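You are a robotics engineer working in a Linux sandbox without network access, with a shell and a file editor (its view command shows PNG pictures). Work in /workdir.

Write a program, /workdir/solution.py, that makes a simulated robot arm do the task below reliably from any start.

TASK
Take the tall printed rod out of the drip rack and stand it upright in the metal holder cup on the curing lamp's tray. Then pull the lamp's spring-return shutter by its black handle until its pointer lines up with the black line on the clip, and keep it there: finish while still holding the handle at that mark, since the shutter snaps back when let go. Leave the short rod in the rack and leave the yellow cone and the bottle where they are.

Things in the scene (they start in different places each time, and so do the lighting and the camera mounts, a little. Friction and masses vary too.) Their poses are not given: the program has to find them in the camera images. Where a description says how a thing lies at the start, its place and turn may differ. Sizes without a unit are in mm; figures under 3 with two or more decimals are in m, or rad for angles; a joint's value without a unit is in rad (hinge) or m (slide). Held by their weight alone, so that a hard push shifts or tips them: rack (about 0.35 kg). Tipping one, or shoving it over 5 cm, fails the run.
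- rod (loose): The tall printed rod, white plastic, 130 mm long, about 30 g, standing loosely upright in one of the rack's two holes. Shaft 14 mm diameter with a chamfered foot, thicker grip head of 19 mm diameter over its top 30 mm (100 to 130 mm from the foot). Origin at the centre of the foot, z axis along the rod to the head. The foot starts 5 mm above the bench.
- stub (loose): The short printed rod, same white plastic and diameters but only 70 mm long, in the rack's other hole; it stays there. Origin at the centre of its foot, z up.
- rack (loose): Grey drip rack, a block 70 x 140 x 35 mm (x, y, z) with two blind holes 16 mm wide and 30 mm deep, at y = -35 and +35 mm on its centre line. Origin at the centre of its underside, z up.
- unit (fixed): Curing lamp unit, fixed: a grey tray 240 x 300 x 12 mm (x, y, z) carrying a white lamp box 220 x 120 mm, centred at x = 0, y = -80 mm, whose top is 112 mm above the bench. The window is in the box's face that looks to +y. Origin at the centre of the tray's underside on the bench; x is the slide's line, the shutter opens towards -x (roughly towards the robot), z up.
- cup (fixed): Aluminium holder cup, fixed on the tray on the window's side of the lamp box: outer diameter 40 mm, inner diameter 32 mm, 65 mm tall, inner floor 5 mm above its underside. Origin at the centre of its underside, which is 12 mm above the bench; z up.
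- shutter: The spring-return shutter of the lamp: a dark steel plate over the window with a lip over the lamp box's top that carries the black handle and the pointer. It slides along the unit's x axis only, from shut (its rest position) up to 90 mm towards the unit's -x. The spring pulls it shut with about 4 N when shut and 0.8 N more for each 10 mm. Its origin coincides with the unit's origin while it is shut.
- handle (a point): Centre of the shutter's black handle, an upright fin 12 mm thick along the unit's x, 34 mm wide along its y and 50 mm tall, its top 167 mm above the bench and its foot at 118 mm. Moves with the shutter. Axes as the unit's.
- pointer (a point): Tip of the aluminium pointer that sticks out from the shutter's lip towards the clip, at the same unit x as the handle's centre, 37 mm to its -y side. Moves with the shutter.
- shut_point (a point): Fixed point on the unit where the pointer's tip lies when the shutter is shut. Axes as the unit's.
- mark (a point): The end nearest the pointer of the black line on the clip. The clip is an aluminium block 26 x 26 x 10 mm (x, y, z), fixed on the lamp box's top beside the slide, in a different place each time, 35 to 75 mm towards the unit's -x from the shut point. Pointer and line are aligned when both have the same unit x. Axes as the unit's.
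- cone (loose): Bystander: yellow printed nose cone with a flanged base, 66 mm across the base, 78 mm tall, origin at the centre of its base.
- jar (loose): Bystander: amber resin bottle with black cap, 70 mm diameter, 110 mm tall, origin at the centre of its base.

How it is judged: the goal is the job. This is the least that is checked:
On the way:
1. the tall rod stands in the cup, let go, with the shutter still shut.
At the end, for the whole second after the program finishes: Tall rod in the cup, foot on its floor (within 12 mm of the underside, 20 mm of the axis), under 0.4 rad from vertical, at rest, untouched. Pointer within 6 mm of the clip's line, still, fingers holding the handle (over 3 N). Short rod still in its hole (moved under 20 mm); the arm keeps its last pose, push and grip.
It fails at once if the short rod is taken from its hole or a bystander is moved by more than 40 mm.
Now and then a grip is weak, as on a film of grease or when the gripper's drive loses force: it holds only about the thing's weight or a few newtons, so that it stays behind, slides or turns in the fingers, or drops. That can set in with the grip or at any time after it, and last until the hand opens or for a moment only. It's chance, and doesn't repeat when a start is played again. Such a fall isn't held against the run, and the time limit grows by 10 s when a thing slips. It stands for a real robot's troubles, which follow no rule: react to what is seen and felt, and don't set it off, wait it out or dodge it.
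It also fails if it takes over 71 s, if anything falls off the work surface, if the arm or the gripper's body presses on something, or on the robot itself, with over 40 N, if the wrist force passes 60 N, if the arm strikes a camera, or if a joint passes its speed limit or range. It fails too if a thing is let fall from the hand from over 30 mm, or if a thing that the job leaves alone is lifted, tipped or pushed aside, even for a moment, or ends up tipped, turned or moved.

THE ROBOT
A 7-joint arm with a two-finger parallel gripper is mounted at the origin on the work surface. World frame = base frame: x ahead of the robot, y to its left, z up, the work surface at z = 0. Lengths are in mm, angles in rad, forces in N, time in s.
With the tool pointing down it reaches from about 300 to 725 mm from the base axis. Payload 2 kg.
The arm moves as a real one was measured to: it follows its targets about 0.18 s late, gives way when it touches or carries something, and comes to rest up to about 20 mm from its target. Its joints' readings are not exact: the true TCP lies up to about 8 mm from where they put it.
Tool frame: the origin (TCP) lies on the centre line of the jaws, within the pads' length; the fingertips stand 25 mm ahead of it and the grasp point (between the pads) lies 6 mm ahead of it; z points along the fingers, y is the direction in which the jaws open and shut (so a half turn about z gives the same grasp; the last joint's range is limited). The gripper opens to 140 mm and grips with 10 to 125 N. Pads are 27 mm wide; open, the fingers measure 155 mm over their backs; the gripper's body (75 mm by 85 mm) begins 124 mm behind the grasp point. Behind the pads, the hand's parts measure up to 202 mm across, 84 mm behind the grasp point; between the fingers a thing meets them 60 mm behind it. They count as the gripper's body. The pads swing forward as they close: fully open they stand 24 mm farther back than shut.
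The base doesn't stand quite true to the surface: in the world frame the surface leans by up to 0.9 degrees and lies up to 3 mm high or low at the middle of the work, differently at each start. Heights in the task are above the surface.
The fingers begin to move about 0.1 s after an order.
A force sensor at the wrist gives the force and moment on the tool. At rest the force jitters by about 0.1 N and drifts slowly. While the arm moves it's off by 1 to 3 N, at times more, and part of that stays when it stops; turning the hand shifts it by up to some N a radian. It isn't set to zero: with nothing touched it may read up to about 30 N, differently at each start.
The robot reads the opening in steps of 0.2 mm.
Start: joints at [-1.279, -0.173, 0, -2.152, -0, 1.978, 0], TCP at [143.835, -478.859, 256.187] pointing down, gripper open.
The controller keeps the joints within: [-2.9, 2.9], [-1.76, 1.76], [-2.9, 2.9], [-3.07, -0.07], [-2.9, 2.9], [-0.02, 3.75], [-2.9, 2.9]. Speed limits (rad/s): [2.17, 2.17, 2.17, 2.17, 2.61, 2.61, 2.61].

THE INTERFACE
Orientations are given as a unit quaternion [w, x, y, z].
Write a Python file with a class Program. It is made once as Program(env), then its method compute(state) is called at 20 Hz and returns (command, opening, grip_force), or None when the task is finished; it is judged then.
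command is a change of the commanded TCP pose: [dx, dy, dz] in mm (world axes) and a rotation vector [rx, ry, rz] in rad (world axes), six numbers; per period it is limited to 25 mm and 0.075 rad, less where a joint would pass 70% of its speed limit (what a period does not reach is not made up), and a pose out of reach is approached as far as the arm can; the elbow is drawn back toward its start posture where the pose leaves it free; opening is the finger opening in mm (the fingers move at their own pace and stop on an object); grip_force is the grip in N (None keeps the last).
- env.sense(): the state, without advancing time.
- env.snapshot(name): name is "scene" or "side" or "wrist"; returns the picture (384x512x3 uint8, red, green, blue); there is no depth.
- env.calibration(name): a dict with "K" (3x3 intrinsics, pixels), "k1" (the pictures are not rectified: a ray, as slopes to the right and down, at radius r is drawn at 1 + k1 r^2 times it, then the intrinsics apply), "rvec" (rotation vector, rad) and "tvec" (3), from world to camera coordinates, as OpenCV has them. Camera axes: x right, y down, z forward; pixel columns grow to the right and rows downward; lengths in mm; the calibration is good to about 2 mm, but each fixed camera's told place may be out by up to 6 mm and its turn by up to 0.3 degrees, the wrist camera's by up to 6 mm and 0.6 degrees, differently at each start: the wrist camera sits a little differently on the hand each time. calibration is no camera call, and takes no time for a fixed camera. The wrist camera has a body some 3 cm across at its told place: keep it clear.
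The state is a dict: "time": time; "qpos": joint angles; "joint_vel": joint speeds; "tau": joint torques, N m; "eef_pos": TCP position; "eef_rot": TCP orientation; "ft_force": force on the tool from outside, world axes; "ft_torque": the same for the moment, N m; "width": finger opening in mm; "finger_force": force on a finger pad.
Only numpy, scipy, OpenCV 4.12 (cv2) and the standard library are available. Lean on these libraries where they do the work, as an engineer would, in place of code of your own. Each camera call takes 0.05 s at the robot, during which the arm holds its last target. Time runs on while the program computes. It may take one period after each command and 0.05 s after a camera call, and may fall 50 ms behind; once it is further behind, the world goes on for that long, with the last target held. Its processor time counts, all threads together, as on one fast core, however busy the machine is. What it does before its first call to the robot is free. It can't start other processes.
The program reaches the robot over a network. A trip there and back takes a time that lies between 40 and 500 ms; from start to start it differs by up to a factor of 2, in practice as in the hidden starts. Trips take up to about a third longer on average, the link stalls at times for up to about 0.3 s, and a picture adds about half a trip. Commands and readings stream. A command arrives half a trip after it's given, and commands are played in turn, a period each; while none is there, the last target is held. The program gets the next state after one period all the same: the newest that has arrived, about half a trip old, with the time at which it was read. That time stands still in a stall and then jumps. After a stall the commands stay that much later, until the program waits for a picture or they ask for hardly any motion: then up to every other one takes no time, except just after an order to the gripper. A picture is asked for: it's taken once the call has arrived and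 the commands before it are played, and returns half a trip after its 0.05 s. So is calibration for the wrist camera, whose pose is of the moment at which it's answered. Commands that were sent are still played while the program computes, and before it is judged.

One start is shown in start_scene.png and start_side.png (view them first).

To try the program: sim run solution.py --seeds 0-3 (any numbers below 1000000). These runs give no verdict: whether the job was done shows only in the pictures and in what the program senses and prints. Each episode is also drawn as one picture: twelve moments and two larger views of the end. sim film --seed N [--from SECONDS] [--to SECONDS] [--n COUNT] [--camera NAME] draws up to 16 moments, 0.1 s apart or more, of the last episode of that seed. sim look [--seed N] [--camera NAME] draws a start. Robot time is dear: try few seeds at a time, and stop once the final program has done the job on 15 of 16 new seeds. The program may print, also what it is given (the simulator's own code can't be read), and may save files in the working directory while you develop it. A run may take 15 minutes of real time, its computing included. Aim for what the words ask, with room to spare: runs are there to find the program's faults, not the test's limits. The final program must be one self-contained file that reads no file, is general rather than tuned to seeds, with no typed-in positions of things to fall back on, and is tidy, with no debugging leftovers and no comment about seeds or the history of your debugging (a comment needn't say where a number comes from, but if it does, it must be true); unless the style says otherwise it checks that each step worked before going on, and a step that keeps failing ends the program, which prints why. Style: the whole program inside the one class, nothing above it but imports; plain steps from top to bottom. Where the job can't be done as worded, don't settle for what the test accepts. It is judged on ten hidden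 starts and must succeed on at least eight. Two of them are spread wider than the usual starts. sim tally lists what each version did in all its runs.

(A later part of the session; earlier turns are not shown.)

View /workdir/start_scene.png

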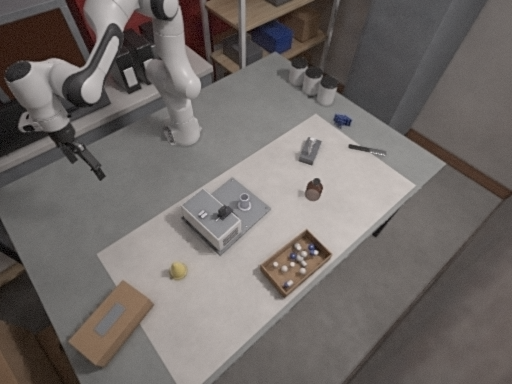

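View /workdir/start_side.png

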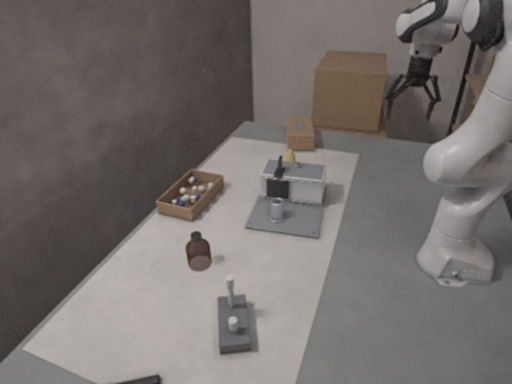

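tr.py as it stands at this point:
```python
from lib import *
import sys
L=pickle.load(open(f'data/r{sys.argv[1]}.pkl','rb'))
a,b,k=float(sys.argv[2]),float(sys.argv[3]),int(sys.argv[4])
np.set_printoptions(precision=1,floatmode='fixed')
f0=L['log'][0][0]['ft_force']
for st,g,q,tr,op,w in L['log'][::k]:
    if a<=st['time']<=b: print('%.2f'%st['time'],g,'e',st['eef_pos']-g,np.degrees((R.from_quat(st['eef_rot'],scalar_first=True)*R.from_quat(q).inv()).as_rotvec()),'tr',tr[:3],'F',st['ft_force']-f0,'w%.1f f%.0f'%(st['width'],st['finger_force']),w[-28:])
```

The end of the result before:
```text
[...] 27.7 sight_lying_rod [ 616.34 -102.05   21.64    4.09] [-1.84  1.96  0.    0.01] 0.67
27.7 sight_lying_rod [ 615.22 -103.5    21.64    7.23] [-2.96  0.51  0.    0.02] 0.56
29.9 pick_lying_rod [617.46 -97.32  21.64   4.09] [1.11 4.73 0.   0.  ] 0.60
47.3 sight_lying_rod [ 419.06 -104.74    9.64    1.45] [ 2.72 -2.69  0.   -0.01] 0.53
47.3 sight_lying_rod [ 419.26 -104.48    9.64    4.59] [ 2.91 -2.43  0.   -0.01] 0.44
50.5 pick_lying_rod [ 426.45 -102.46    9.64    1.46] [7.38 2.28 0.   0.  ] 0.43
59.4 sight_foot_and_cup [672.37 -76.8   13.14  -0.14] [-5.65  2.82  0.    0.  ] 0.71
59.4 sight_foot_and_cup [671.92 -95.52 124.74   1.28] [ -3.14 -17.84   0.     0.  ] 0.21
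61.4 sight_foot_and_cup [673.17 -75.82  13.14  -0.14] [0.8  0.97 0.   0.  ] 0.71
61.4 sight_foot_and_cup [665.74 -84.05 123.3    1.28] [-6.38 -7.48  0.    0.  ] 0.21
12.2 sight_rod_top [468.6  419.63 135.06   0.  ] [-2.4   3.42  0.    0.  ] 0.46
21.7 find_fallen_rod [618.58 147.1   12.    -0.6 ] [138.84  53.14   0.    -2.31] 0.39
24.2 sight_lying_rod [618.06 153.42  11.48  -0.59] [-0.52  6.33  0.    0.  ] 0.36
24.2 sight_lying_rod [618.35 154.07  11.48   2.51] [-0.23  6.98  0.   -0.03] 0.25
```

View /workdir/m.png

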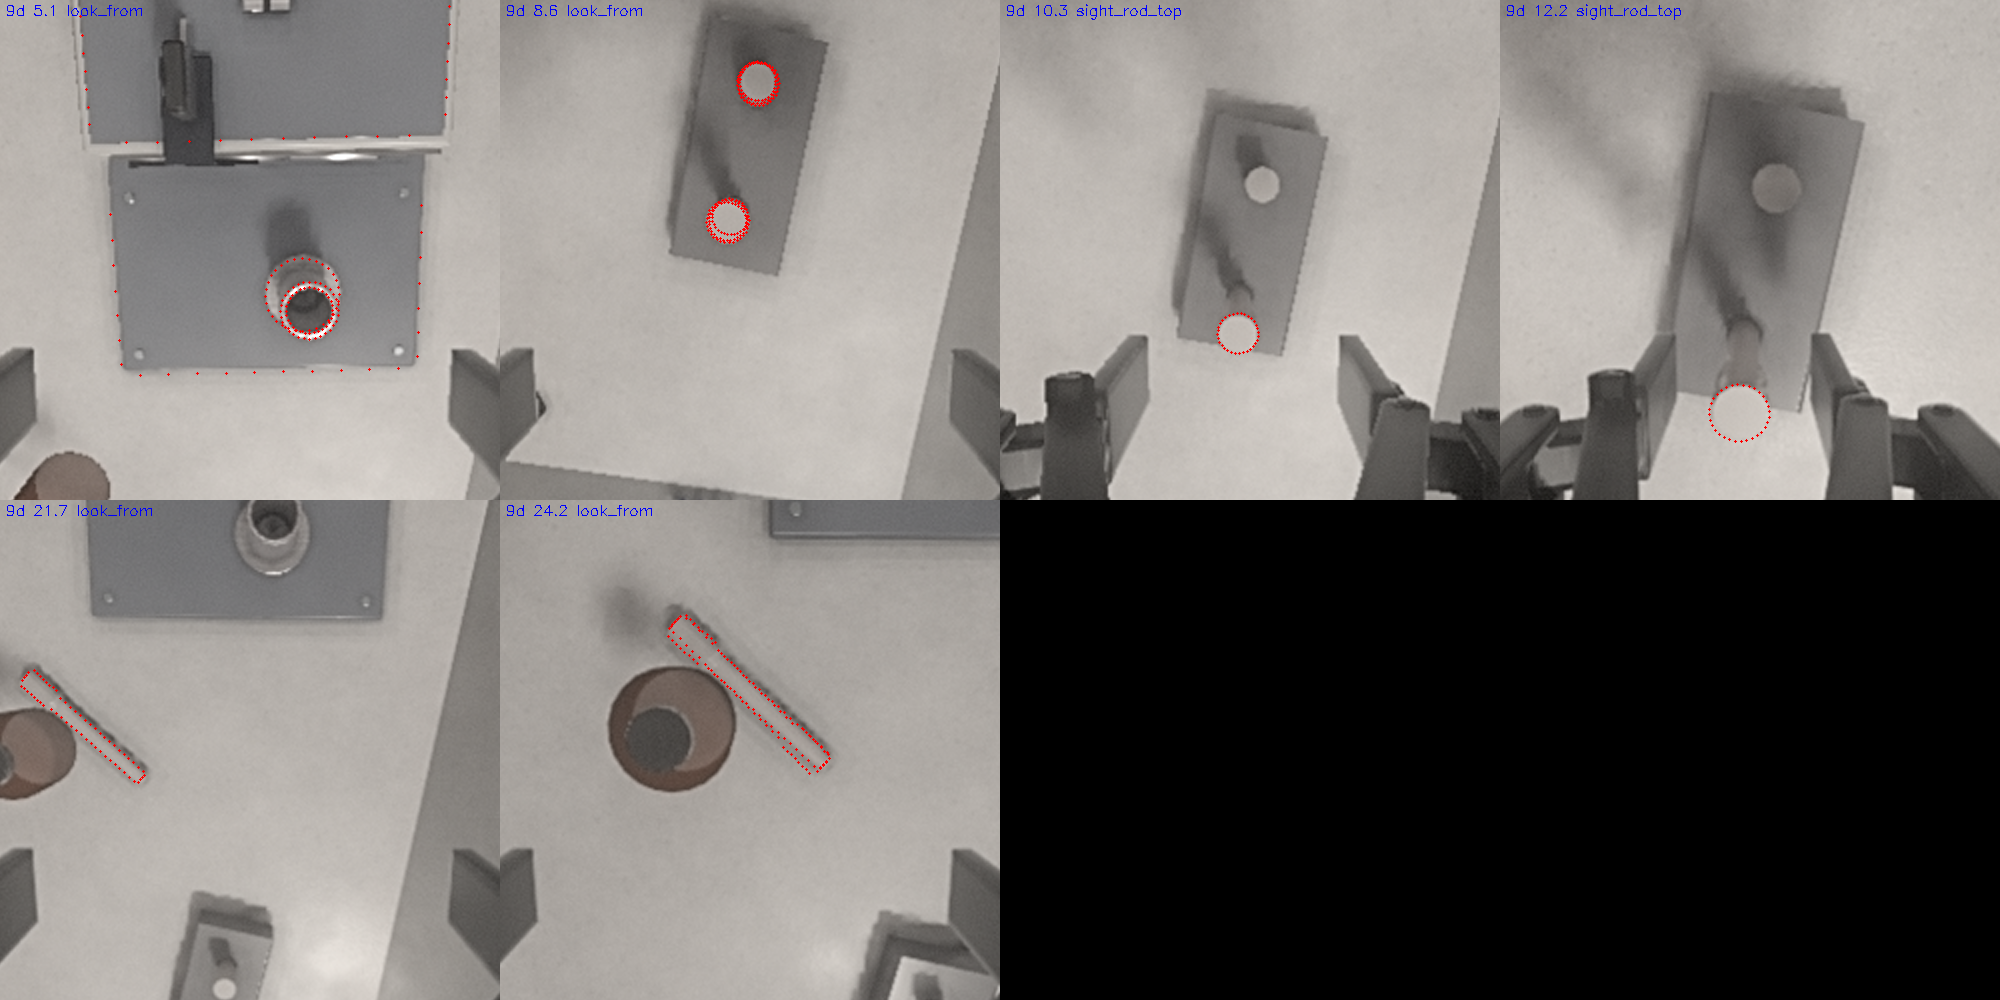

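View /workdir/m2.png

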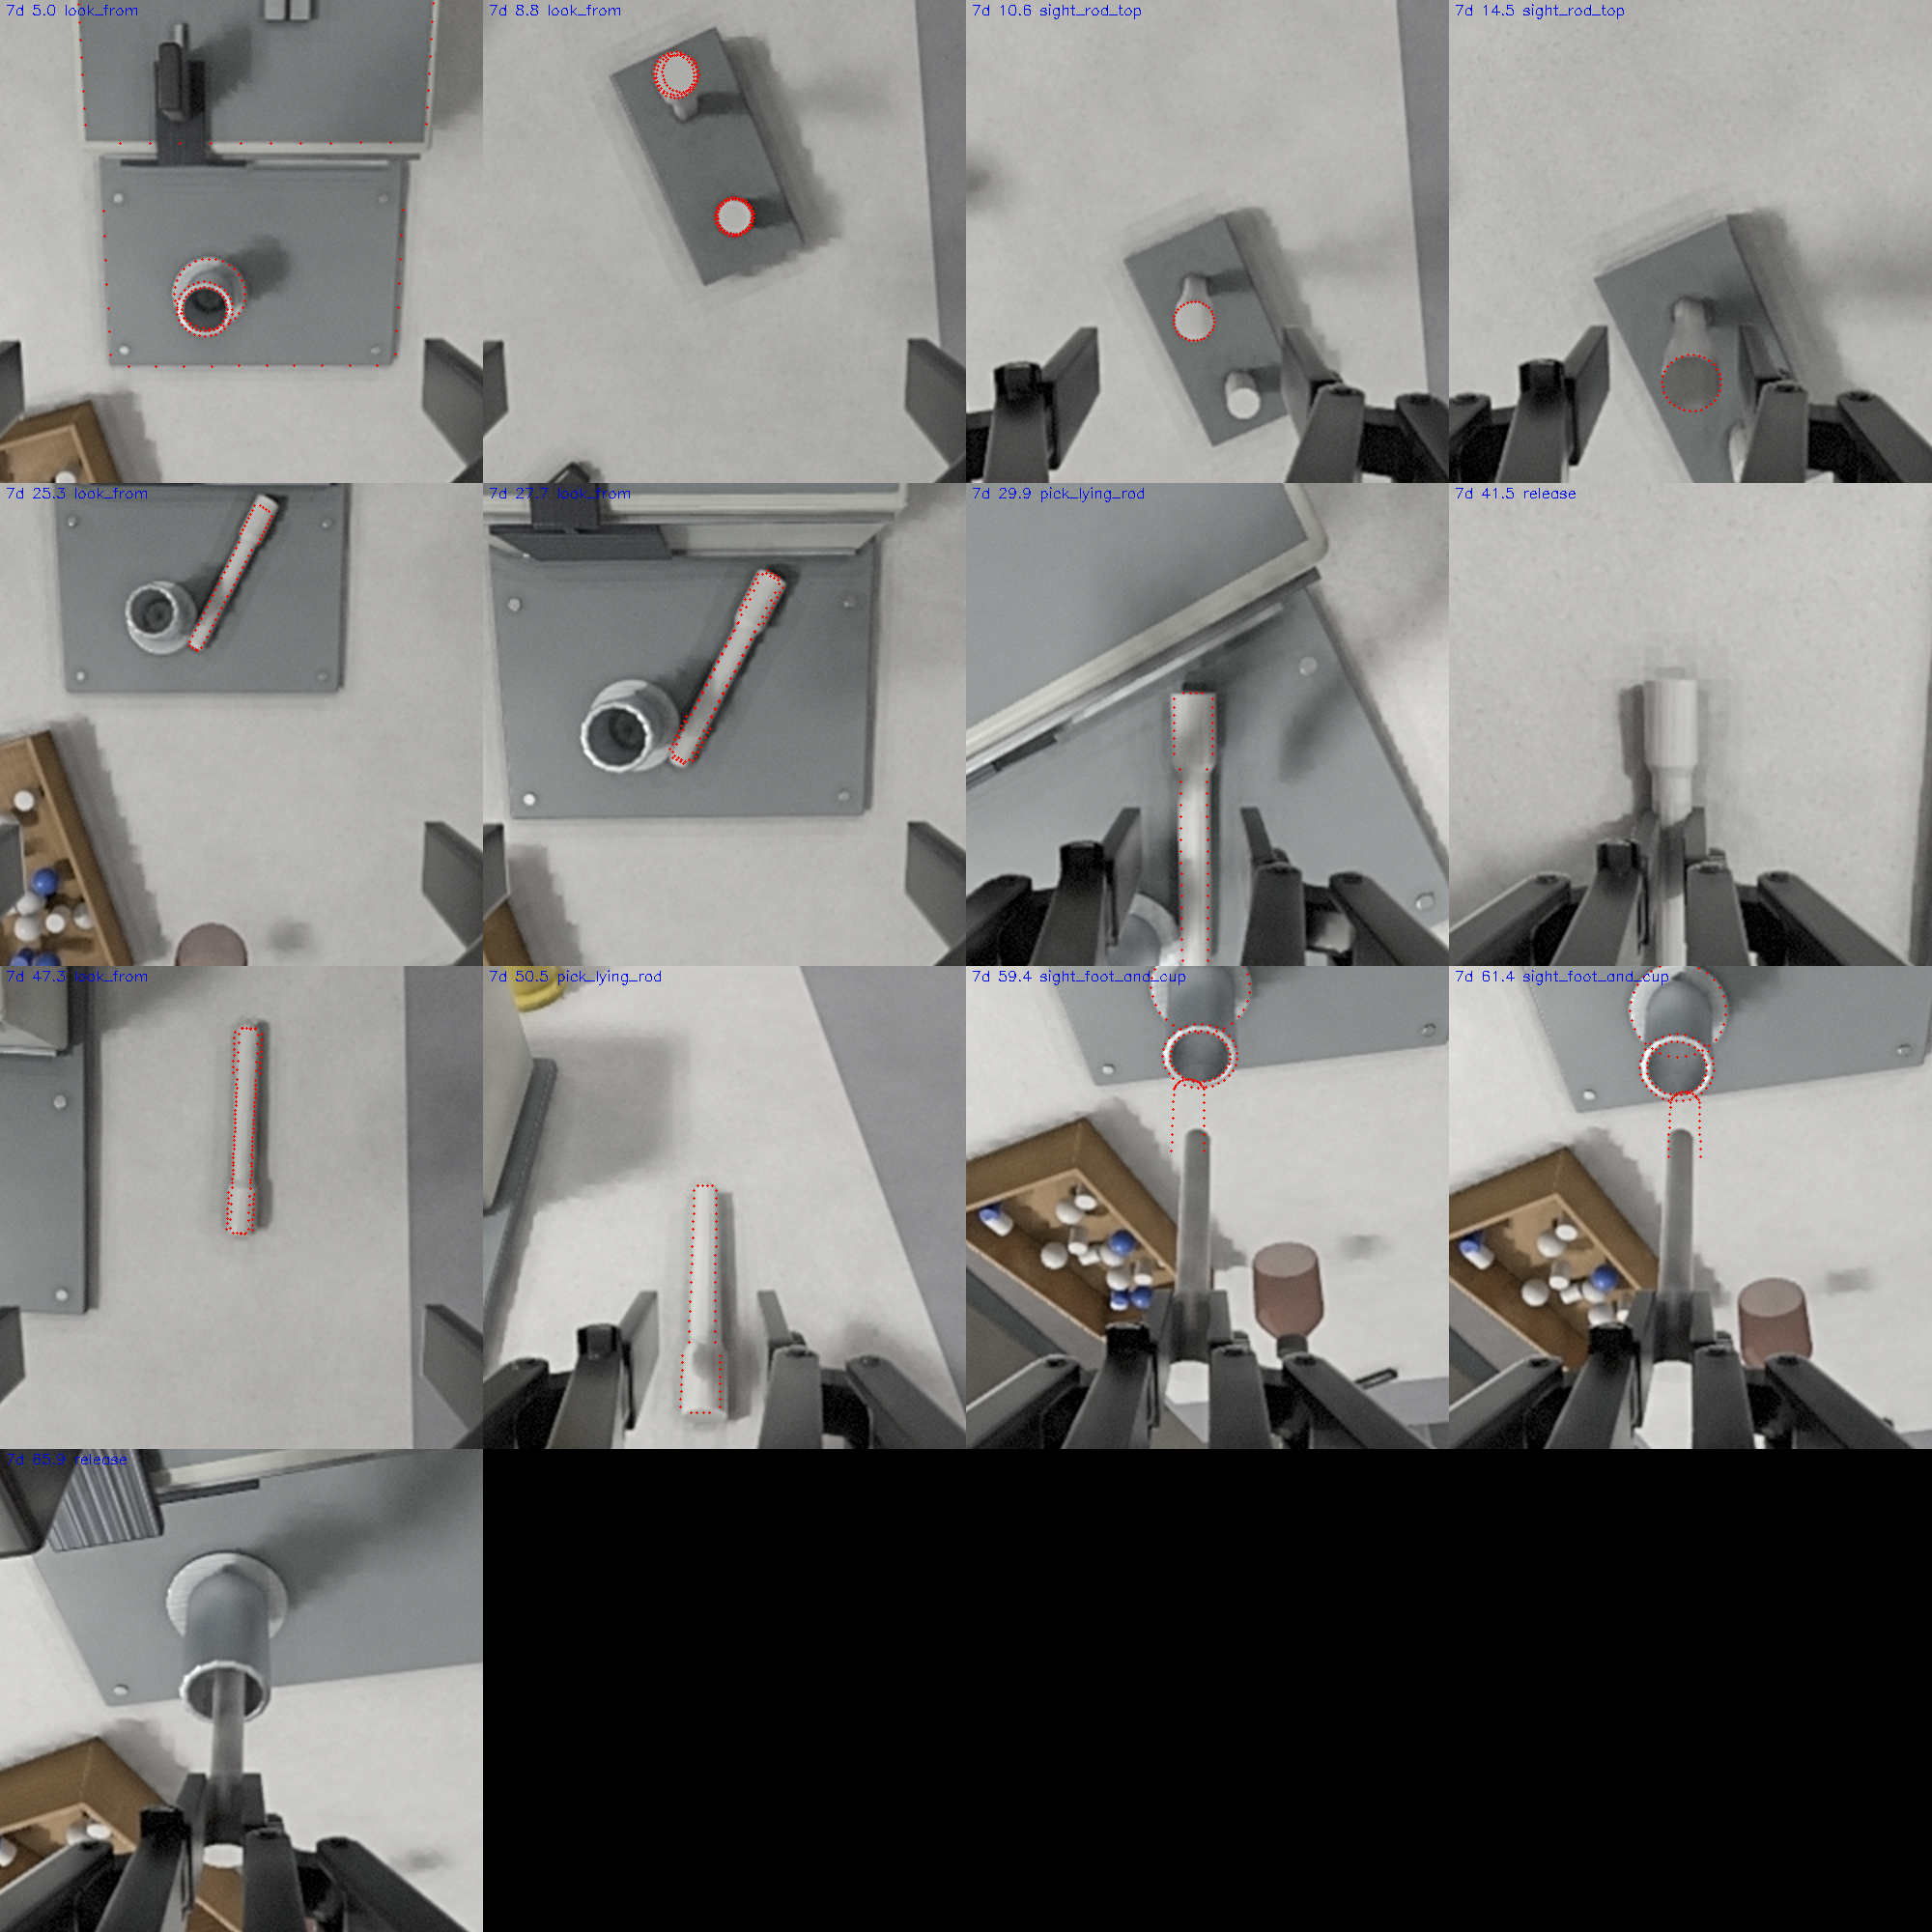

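```bash
cd /workdir; cat > tl.py <<'E'
import pickle,sys,itertools,numpy as np
np.set_printoptions(precision=1,suppress=True)
L=pickle.load(open(f'data/r{sys.argv[1]}.pkl','rb')); f0=L['log'][0][0]['ft_force']
for k,g in itertools.groupby(L['log'],lambda l:l[5].replace('/wait','')):
    g=list(g); print('%.1f %.2f'%(g[0][0]['time'],len(g)*.05),'/'.join(k.split('/')[-3:]),'e',g[-1][0]['eef_pos']-g[-1][1],'F %.1f'%max(np.linalg.norm(l[0]['ft_force']-f0) for l in g),'f %.0f'%g[-1][0]['finger_force'])
E
python3 tl.py 7d; python3 tr.py 7d 11.5 16.5 4; python3 tl.py 12w | tail -22
```

View /workdir/pics/film_42_7.png

```text
0.0 3.05 find_unit_and_cup/look_from/move e [-19.9  -7.6  -4.6] F 3.9 f 0
4.0 0.80 find_unit_and_cup/look_from/settle e [ 1.5 -1.8 -0.1] F 1.8 f 0
4.8 2.65 rods_are_in_rack/look_from/move e [ -5.2 -27.4   5.4] F 2.7 f 0
7.8 0.75 rods_are_in_rack/look_from/settle e [ 1.9 -3.2  0.6] F 1.3 f 0
8.6 0.80 put_rod_in_cup/take_rod_from_rack/move e [14.7 55.4 -4. ] F 2.0 f 0
9.6 0.85 put_rod_in_cup/take_rod_from_rack/settle e [-0.9  0.2 -1.1] F 1.8 f 0
10.4 1.20 put_rod_in_cup/take_rod_from_rack/move e [-4.4 -2.4 34.5] F 1.4 f 0
11.8 2.20 put_rod_in_cup/take_rod_from_rack/settle e [ 6.7  5.  -0.7] F 1.4 f 0
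14.0 0.15 put_rod_in_cup/take_rod_from_rack/move e [ 6.8  0.4 -0.4] F 0.8 f 0
14.6 1.85 put_rod_in_cup/take_rod_from_rack/settle e [ 0.2 -0.9  0.4] F 1.0 f 0
16.5 1.00 put_rod_in_cup/take_rod_from_rack/close_on e [-0.7 -1.4  0.7] F 1.4 f 40
17.5 1.35 put_rod_in_cup/take_rod_from_rack e [ -1.6  -1.8 -12.2] F 1.8 f 39
18.8 0.75 put_rod_in_cup/take_rod_from_rack/move e [ -0.5   0.2 -51.3] F 2.6 f 39
19.6 0.10 put_rod_in_cup/take_rod_from_rack e [ -0.2   0.2 -31.2] F 0.9 f 39
19.7 2.15 put_rod_in_cup/stand_rod_in_cup/move e [-27.7  28.    6. ] F 2.5 f 0
21.8 0.05 put_rod_in_cup/stand_rod_in_cup/settle e [-23.5  20.1   5.5] F 1.9 f 0
21.9 0.45 let_go_and_rise/release/release e [-1.  -5.1  1.2] F 1.5 f 0
22.3 0.05 put_rod_in_cup/let_go_and_rise/move e [ 0.3 -3.9  1. ] F 0.7 f 0
22.4 0.15 put_rod_in_cup/let_go_and_rise e [ 3.  -0.4  0.5] F 0.9 f 0
22.5 0.95 find_fallen_rod/look_from/move e [ 25.  -38.3 -43.7] F 2.6 f 0
23.5 1.55 find_fallen_rod/look_from/settle e [ 0.4 -0.3 -1.1] F 2.4 f 0
25.0 0.95 sight_lying_rod/look_from/move e [-2.6 20.1 39.7] F 2.4 f 0
26.6 0.90 sight_lying_rod/look_from/settle e [-4.5 -0.3  1.3] F 1.8 f 0
27.5 1.50 lay_rod_in_the_open/pick_lying_rod/move e [-0.7 -0.7 42. ] F 3.2 f 0
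29.3 0.45 lay_rod_in_the_open/pick_lying_rod/settle e [-2.6 -0.5 -3. ] F 1.4 f 0
29.7 0.25 lay_rod_in_the_open/pick_lying_rod/move e [-3.1 -4.8  5.1] F 0.7 f 0
30.2 1.10 lay_rod_in_the_open/pick_lying_rod/settle e [-1.3  1.3  0.1] F 1.1 f 0
31.3 2.00 lay_rod_in_the_open/pick_lying_rod/lower_to_touch e [ 2.  -0.3 -1. ] F 7.1 f 3
33.3 0.15 lay_rod_in_the_open/pick_lying_rod/move e [ 2.  -0.3 -5. ] F 7.0 f 2
33.4 1.05 lay_rod_in_the_open/pick_lying_rod/close_on e [ 4.1 -0.6 -2.9] F 5.1 f 60
34.5 4.60 take_fallen_rod/lay_rod_in_the_open/move e [-5.  -1.1 51.4] F 2.3 f 60
39.1 0.35 put_rod_in_cup/take_fallen_rod/lay_rod_in_the_open e [-8.   0.5 -0.3] F 1.6 f 60
39.4 1.80 take_fallen_rod/lay_rod_in_the_open/lower_to_touch e [ 0.3  0.3 -1. ] F 5.7 f 63
41.2 0.35 let_go_and_rise/release/release e [ 1.8 -0.5 -0.2] F 6.0 f 0
41.8 1.00 lay_rod_in_the_open/let_go_and_rise/move e [ 11.3  -3.7 -50.9] F 2.6 f 0
42.8 0.15 take_fallen_rod/lay_rod_in_the_open/let_go_and_rise e [ 10.   -3.5 -18.3] F 2.3 f 0
43.0 3.50 sight_lying_rod/look_from/move e [-0.1  0.8 -4. ] F 2.6 f 0
46.5 0.40 sight_lying_rod/look_from/settle e [ 0.1  2.6 -2.5] F 0.8 f 0
46.9 1.90 take_fallen_rod/pick_lying_rod/move e [-2.  -3.1 43.2] F 2.7 f 0
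49.2 1.10 take_fallen_rod/pick_lying_rod/settle e [ 1.3 -0.9  1.3] F 2.1 f 0
50.3 0.25 take_fallen_rod/pick_lying_rod/move e [-4.7 -3.2  9.5] F 0.7 f 0
50.8 0.90 take_fallen_rod/pick_lying_rod/settle e [ 1.8 -1.6  0.9] F 1.2 f 0
51.7 1.65 take_fallen_rod/pick_lying_rod/lower_to_touch e [-0.2  0.8 -1.1] F 5.7 f 3
53.3 0.15 take_fallen_rod/pick_lying_rod/move e [-0.1  0.8 -4.9] F 5.3 f 1
53.5 1.05 take_fallen_rod/pick_lying_rod/close_on e [ 2.4 -0.2 -3.7] F 3.5 f 60
54.5 1.10 put_rod_in_cup/take_fallen_rod/move e [  7.6   1.  -39.1] F 2.4 f 60
55.6 1.80 put_rod_in_cup/stand_rod_in_cup/move e [-33.5   4.   -4.1] F 3.8 f 60
57.4 1.80 put_rod_in_cup/stand_rod_in_cup/settle e [-4.6  2.3  1.8] F 1.8 f 60
59.2 0.35 put_rod_in_cup/stand_rod_in_cup/move e [ -0.2 -15.9  -0.8] F 1.6 f 60
59.8 1.35 put_rod_in_cup/stand_rod_in_cup/settle e [ 0.3 -0.2 -0.1] F 2.1 f 60
61.1 0.20 put_rod_in_cup/stand_rod_in_cup/move e [-1.2 -0.8  4.1] F 0.9 f 60
61.5 0.45 put_rod_in_cup/stand_rod_in_cup/settle e [-1.2  0.6  0.7] F 1.3 f 60
62.0 3.65 put_rod_in_cup/stand_rod_in_cup/lower_to_touch e [-0.3 -1.  -1.1] F 5.2 f 61
65.7 0.35 let_go_and_rise/release/release e [-0.1 -0.3 -0.7] F 4.6 f 0
66.2 0.70 put_rod_in_cup/let_go_and_rise/move e [  7.7  -0.  -50.1] F 2.5 f 0
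66.9 0.15 put_rod_in_cup/let_go_and_rise e [  8.5  -0.2 -21.7] F 1.2 f 0
67.1 0.80 rod_is_in_cup/look_from/move e [ 36.4 -28.   -6.7] F 4.4 f 0
67.9 0.95 rod_is_in_cup/look_from/settle e [-0.3 -6.2 -3.4] F 4.2 f 0
11.74 [471.2 330.9 124.0] e [-4.6 -2.4 34.9] [ 0.1  0.0 -0.0] tr [-3.1  2.8  0.4] F [-0.7 -0.6 -0.5] w50.0 f0 _cup/take_rod_from_rack/move
11.93 [471.2 330.9 123.6] e [-3.4 -1.7 31.0] [ 0.3 -0.2 -0.1] tr [-1.9  3.4 -6.2] F [ 0.1 -0.3  1.1] w50.0 f0 ke_rod_from_rack/settle/wait
12.14 [471.2 330.9 123.6] e [-4.2 -1.8 13.1] [ 0.3 -0.2 -0.0] tr [ -0.7   3.9 -10.5] F [-0.9  0.2 -0.0] w50.0 f0 up/take_rod_from_rack/settle
12.34 [471.2 330.9 123.6] e [-3.8 -1.5 -0.1] [ 0.2 -0.0 -0.0] tr [ 0.8  4.5 -9.4] F [-0.6 -0.0 -0.2] w50.0 f0 up/take_rod_from_rack/settle
12.54 [471.2 330.9 123.6] e [-3.1 -1.1 -6.3] [ 0.2  0.1 -0.0] tr [ 1.6  4.8 -7.3] F [-0.6 -0.4 -0.3] w50.0 f0 up/take_rod_from_rack/settle
12.74 [471.2 330.9 123.6] e [-2.8 -1.0 -9.8] [ 0.1  0.1 -0.0] tr [ 2.6  5.1 -3.9] F [-0.3 -0.1 -0.1] w50.0 f0 up/take_rod_from_rack/settle
12.94 [471.2 330.9 123.6] e [ -2.8  -1.2 -10.4] [ 0.1  0.2 -0.0] tr [ 3.5  5.5 -0.3] F [-0.5 -0.1  0.1] w50.0 f0 up/take_rod_from_rack/settle
13.14 [471.2 330.9 123.6] e [-2.2 -0.9 -9.9] [ 0.1  0.1 -0.0] tr [4.3 5.9 3.0] F [-1.0 -0.2  0.0] w50.0 f0 up/take_rod_from_rack/settle
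13.34 [471.2 330.9 123.6] e [ 0.1  0.6 -7.5] [ 0.3 -0.2 -0.0] tr [4.3 5.7 5.6] F [-0.1 -0.9 -0.3] w50.0 f0 up/take_rod_from_rack/settle
13.54 [471.2 330.9 123.6] e [ 2.8  2.4 -4.8] [ 0.5 -0.5 -0.0] tr [3.2 4.8 7.1] F [-0.6 -0.6 -0.8] w50.0 f0 up/take_rod_from_rack/settle
13.74 [471.2 330.9 123.6] e [ 5.0  4.0 -2.4] [ 0.6 -0.8 -0.0] tr [1.5 3.4 7.8] F [-0.5 -0.6 -0.4] w50.0 f0 up/take_rod_from_rack/settle
13.94 [471.2 330.9 123.6] e [ 6.5  4.9 -0.9] [ 0.7 -0.9 -0.0] tr [-0.8  1.7  8.0] F [-0.7 -0.2 -0.3] w50.0 f0 up/take_rod_from_rack/settle
14.58 [467.7 332.7 123.6] e [ 6.8  0.4 -0.4] [ 0.2 -0.3  0.0] tr [-1.7  1.2  8.2] F [-0.4 -0.2 -0.1] w50.0 f0 _cup/take_rod_from_rack/move
14.78 [467.7 332.7 123.6] e [ 6.4  0.8 -0.1] [ 0.2 -0.3  0.1] tr [-2.7  0.3  8.2] F [-0.5 -0.3 -0.2] w36.2 f0 ke_rod_from_rack/settle/wait
14.98 [467.7 332.7 123.6] e [4.5 2.7 0.5] [ 0.1 -0.3  0.3] tr [-4.5 -0.5  8.0] F [-0.6 -0.5  0.1] w36.0 f0 up/take_rod_from_rack/settle
15.18 [467.7 332.7 123.6] e [3.6 2.3 0.9] [ 0.0 -0.2  0.4] tr [-5.5 -1.4  7.7] F [-0.4 -0.1 -0.2] w36.0 f0 up/take_rod_from_rack/settle
15.38 [467.7 332.7 123.6] e [3.5 1.6 1.1] [-0.0 -0.1  0.3] tr [-6.5 -1.8  7.4] F [-0.4 -0.3  0.1] w36.0 f0 up/take_rod_from_rack/settle
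15.58 [467.7 332.7 123.6] e [3.4 1.3 1.1] [-0.1 -0.1  0.3] tr [-7.8 -2.3  7.0] F [-0.6 -0.2 -0.3] w36.0 f0 up/take_rod_from_rack/settle
15.78 [467.7 332.7 123.6] e [3.3 1.2 1.1] [-0.1 -0.1  0.3] tr [-8.8 -2.7  6.7] F [-0.4 -0.3 -0.1] w36.0 f0 up/take_rod_from_rack/settle
15.98 [467.7 332.7 123.6] e [2.6 0.9 0.8] [-0.1 -0.0  0.3] tr [-9.8 -3.0  6.4] F [-0.7 -0.2  0.1] w36.0 f0 up/take_rod_from_rack/settle
16.18 [467.7 332.7 123.6] e [1.5 0.1 0.5] [-0.2  0.0  0.3] tr [-10.2  -3.0   6.2] F [-0.4 -0.1  0.0] w36.0 f0 up/take_rod_from_rack/settle
16.38 [467.7 332.7 123.6] e [ 0.4 -0.8  0.3] [-0.2  0.1  0.3] tr [-10.4  -2.7   6.1] F [-0.3 -0.1 -0.1] w36.0 f0 up/take_rod_from_rack/settle
15.1 0.10 put_rod_in_cup/take_rod_from_rack e [  2.1   1.6 -19. ] F 1.4 f 39
15.2 1.45 put_rod_in_cup/stand_rod_in_cup/move e [-46.8   2.4   2.7] F 2.3 f 39
16.6 0.85 put_rod_in_cup/stand_rod_in_cup/settle e [1.3 0.2 2.3] F 2.0 f 39
17.4 0.30 put_rod_in_cup/stand_rod_in_cup/move e [ 7.9 12.7  1. ] F 0.7 f 39
17.9 1.30 put_rod_in_cup/stand_rod_in_cup/settle e [-3.8  1.2  1.1] F 1.2 f 39
19.2 0.15 put_rod_in_cup/stand_rod_in_cup/move e [-2.   1.8  3.9] F 0.4 f 39
19.5 0.50 put_rod_in_cup/stand_rod_in_cup/settle e [-1.3  1.9 -0.3] F 0.7 f 39
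20.0 3.95 put_rod_in_cup/stand_rod_in_cup/lower_to_touch e [-0.5 -1.8 -1. ] F 4.5 f 39
24.0 0.30 let_go_and_rise/release/release e [ 0.1 -0.8 -0.7] F 3.4 f 0
24.5 0.75 put_rod_in_cup/let_go_and_rise/move e [  8.9   4.5 -45.1] F 2.6 f 0
25.2 0.15 put_rod_in_cup/let_go_and_rise e [  7.9   4.4 -14. ] F 2.4 f 0
25.4 0.80 rod_is_in_cup/look_from/move e [ 37.2 -20.4 -10.3] F 2.5 f 0
26.2 0.85 rod_is_in_cup/look_from/settle e [-1.2 -0.8 -2.8] F 2.6 f 0
27.0 1.10 hold_shutter_at_mark/grip_handle/move e [-24.5  28.4   4.6] F 2.5 f 0
28.3 0.80 hold_shutter_at_mark/grip_handle/settle e [1.3 1.3 0.4] F 2.3 f 0
29.1 0.95 hold_shutter_at_mark/grip_handle/move e [ 1.3 -0.8 19.7] F 1.4 f 0
30.2 1.40 hold_shutter_at_mark/grip_handle/settle e [ 0.9  0.9 -0.1] F 1.7 f 0
31.6 1.00 hold_shutter_at_mark/grip_handle/close_on e [-0.1  1.3  0. ] F 3.4 f 59
32.6 1.80 pull_to_mark/slide_by/move e [11.7 -0.7 -0.7] F 9.4 f 59
34.6 0.60 pull_to_mark/slide_by/settle e [ 0.9  1.1 -0.8] F 10.3 f 58
35.2 0.55 hold_shutter_at_mark/pull_to_mark/slide_by e [ 0.4  1.2 -0.9] F 9.9 f 58
35.7 0.05  e [ 0.4  1.2 -0.8] F 10.0 f 58
```

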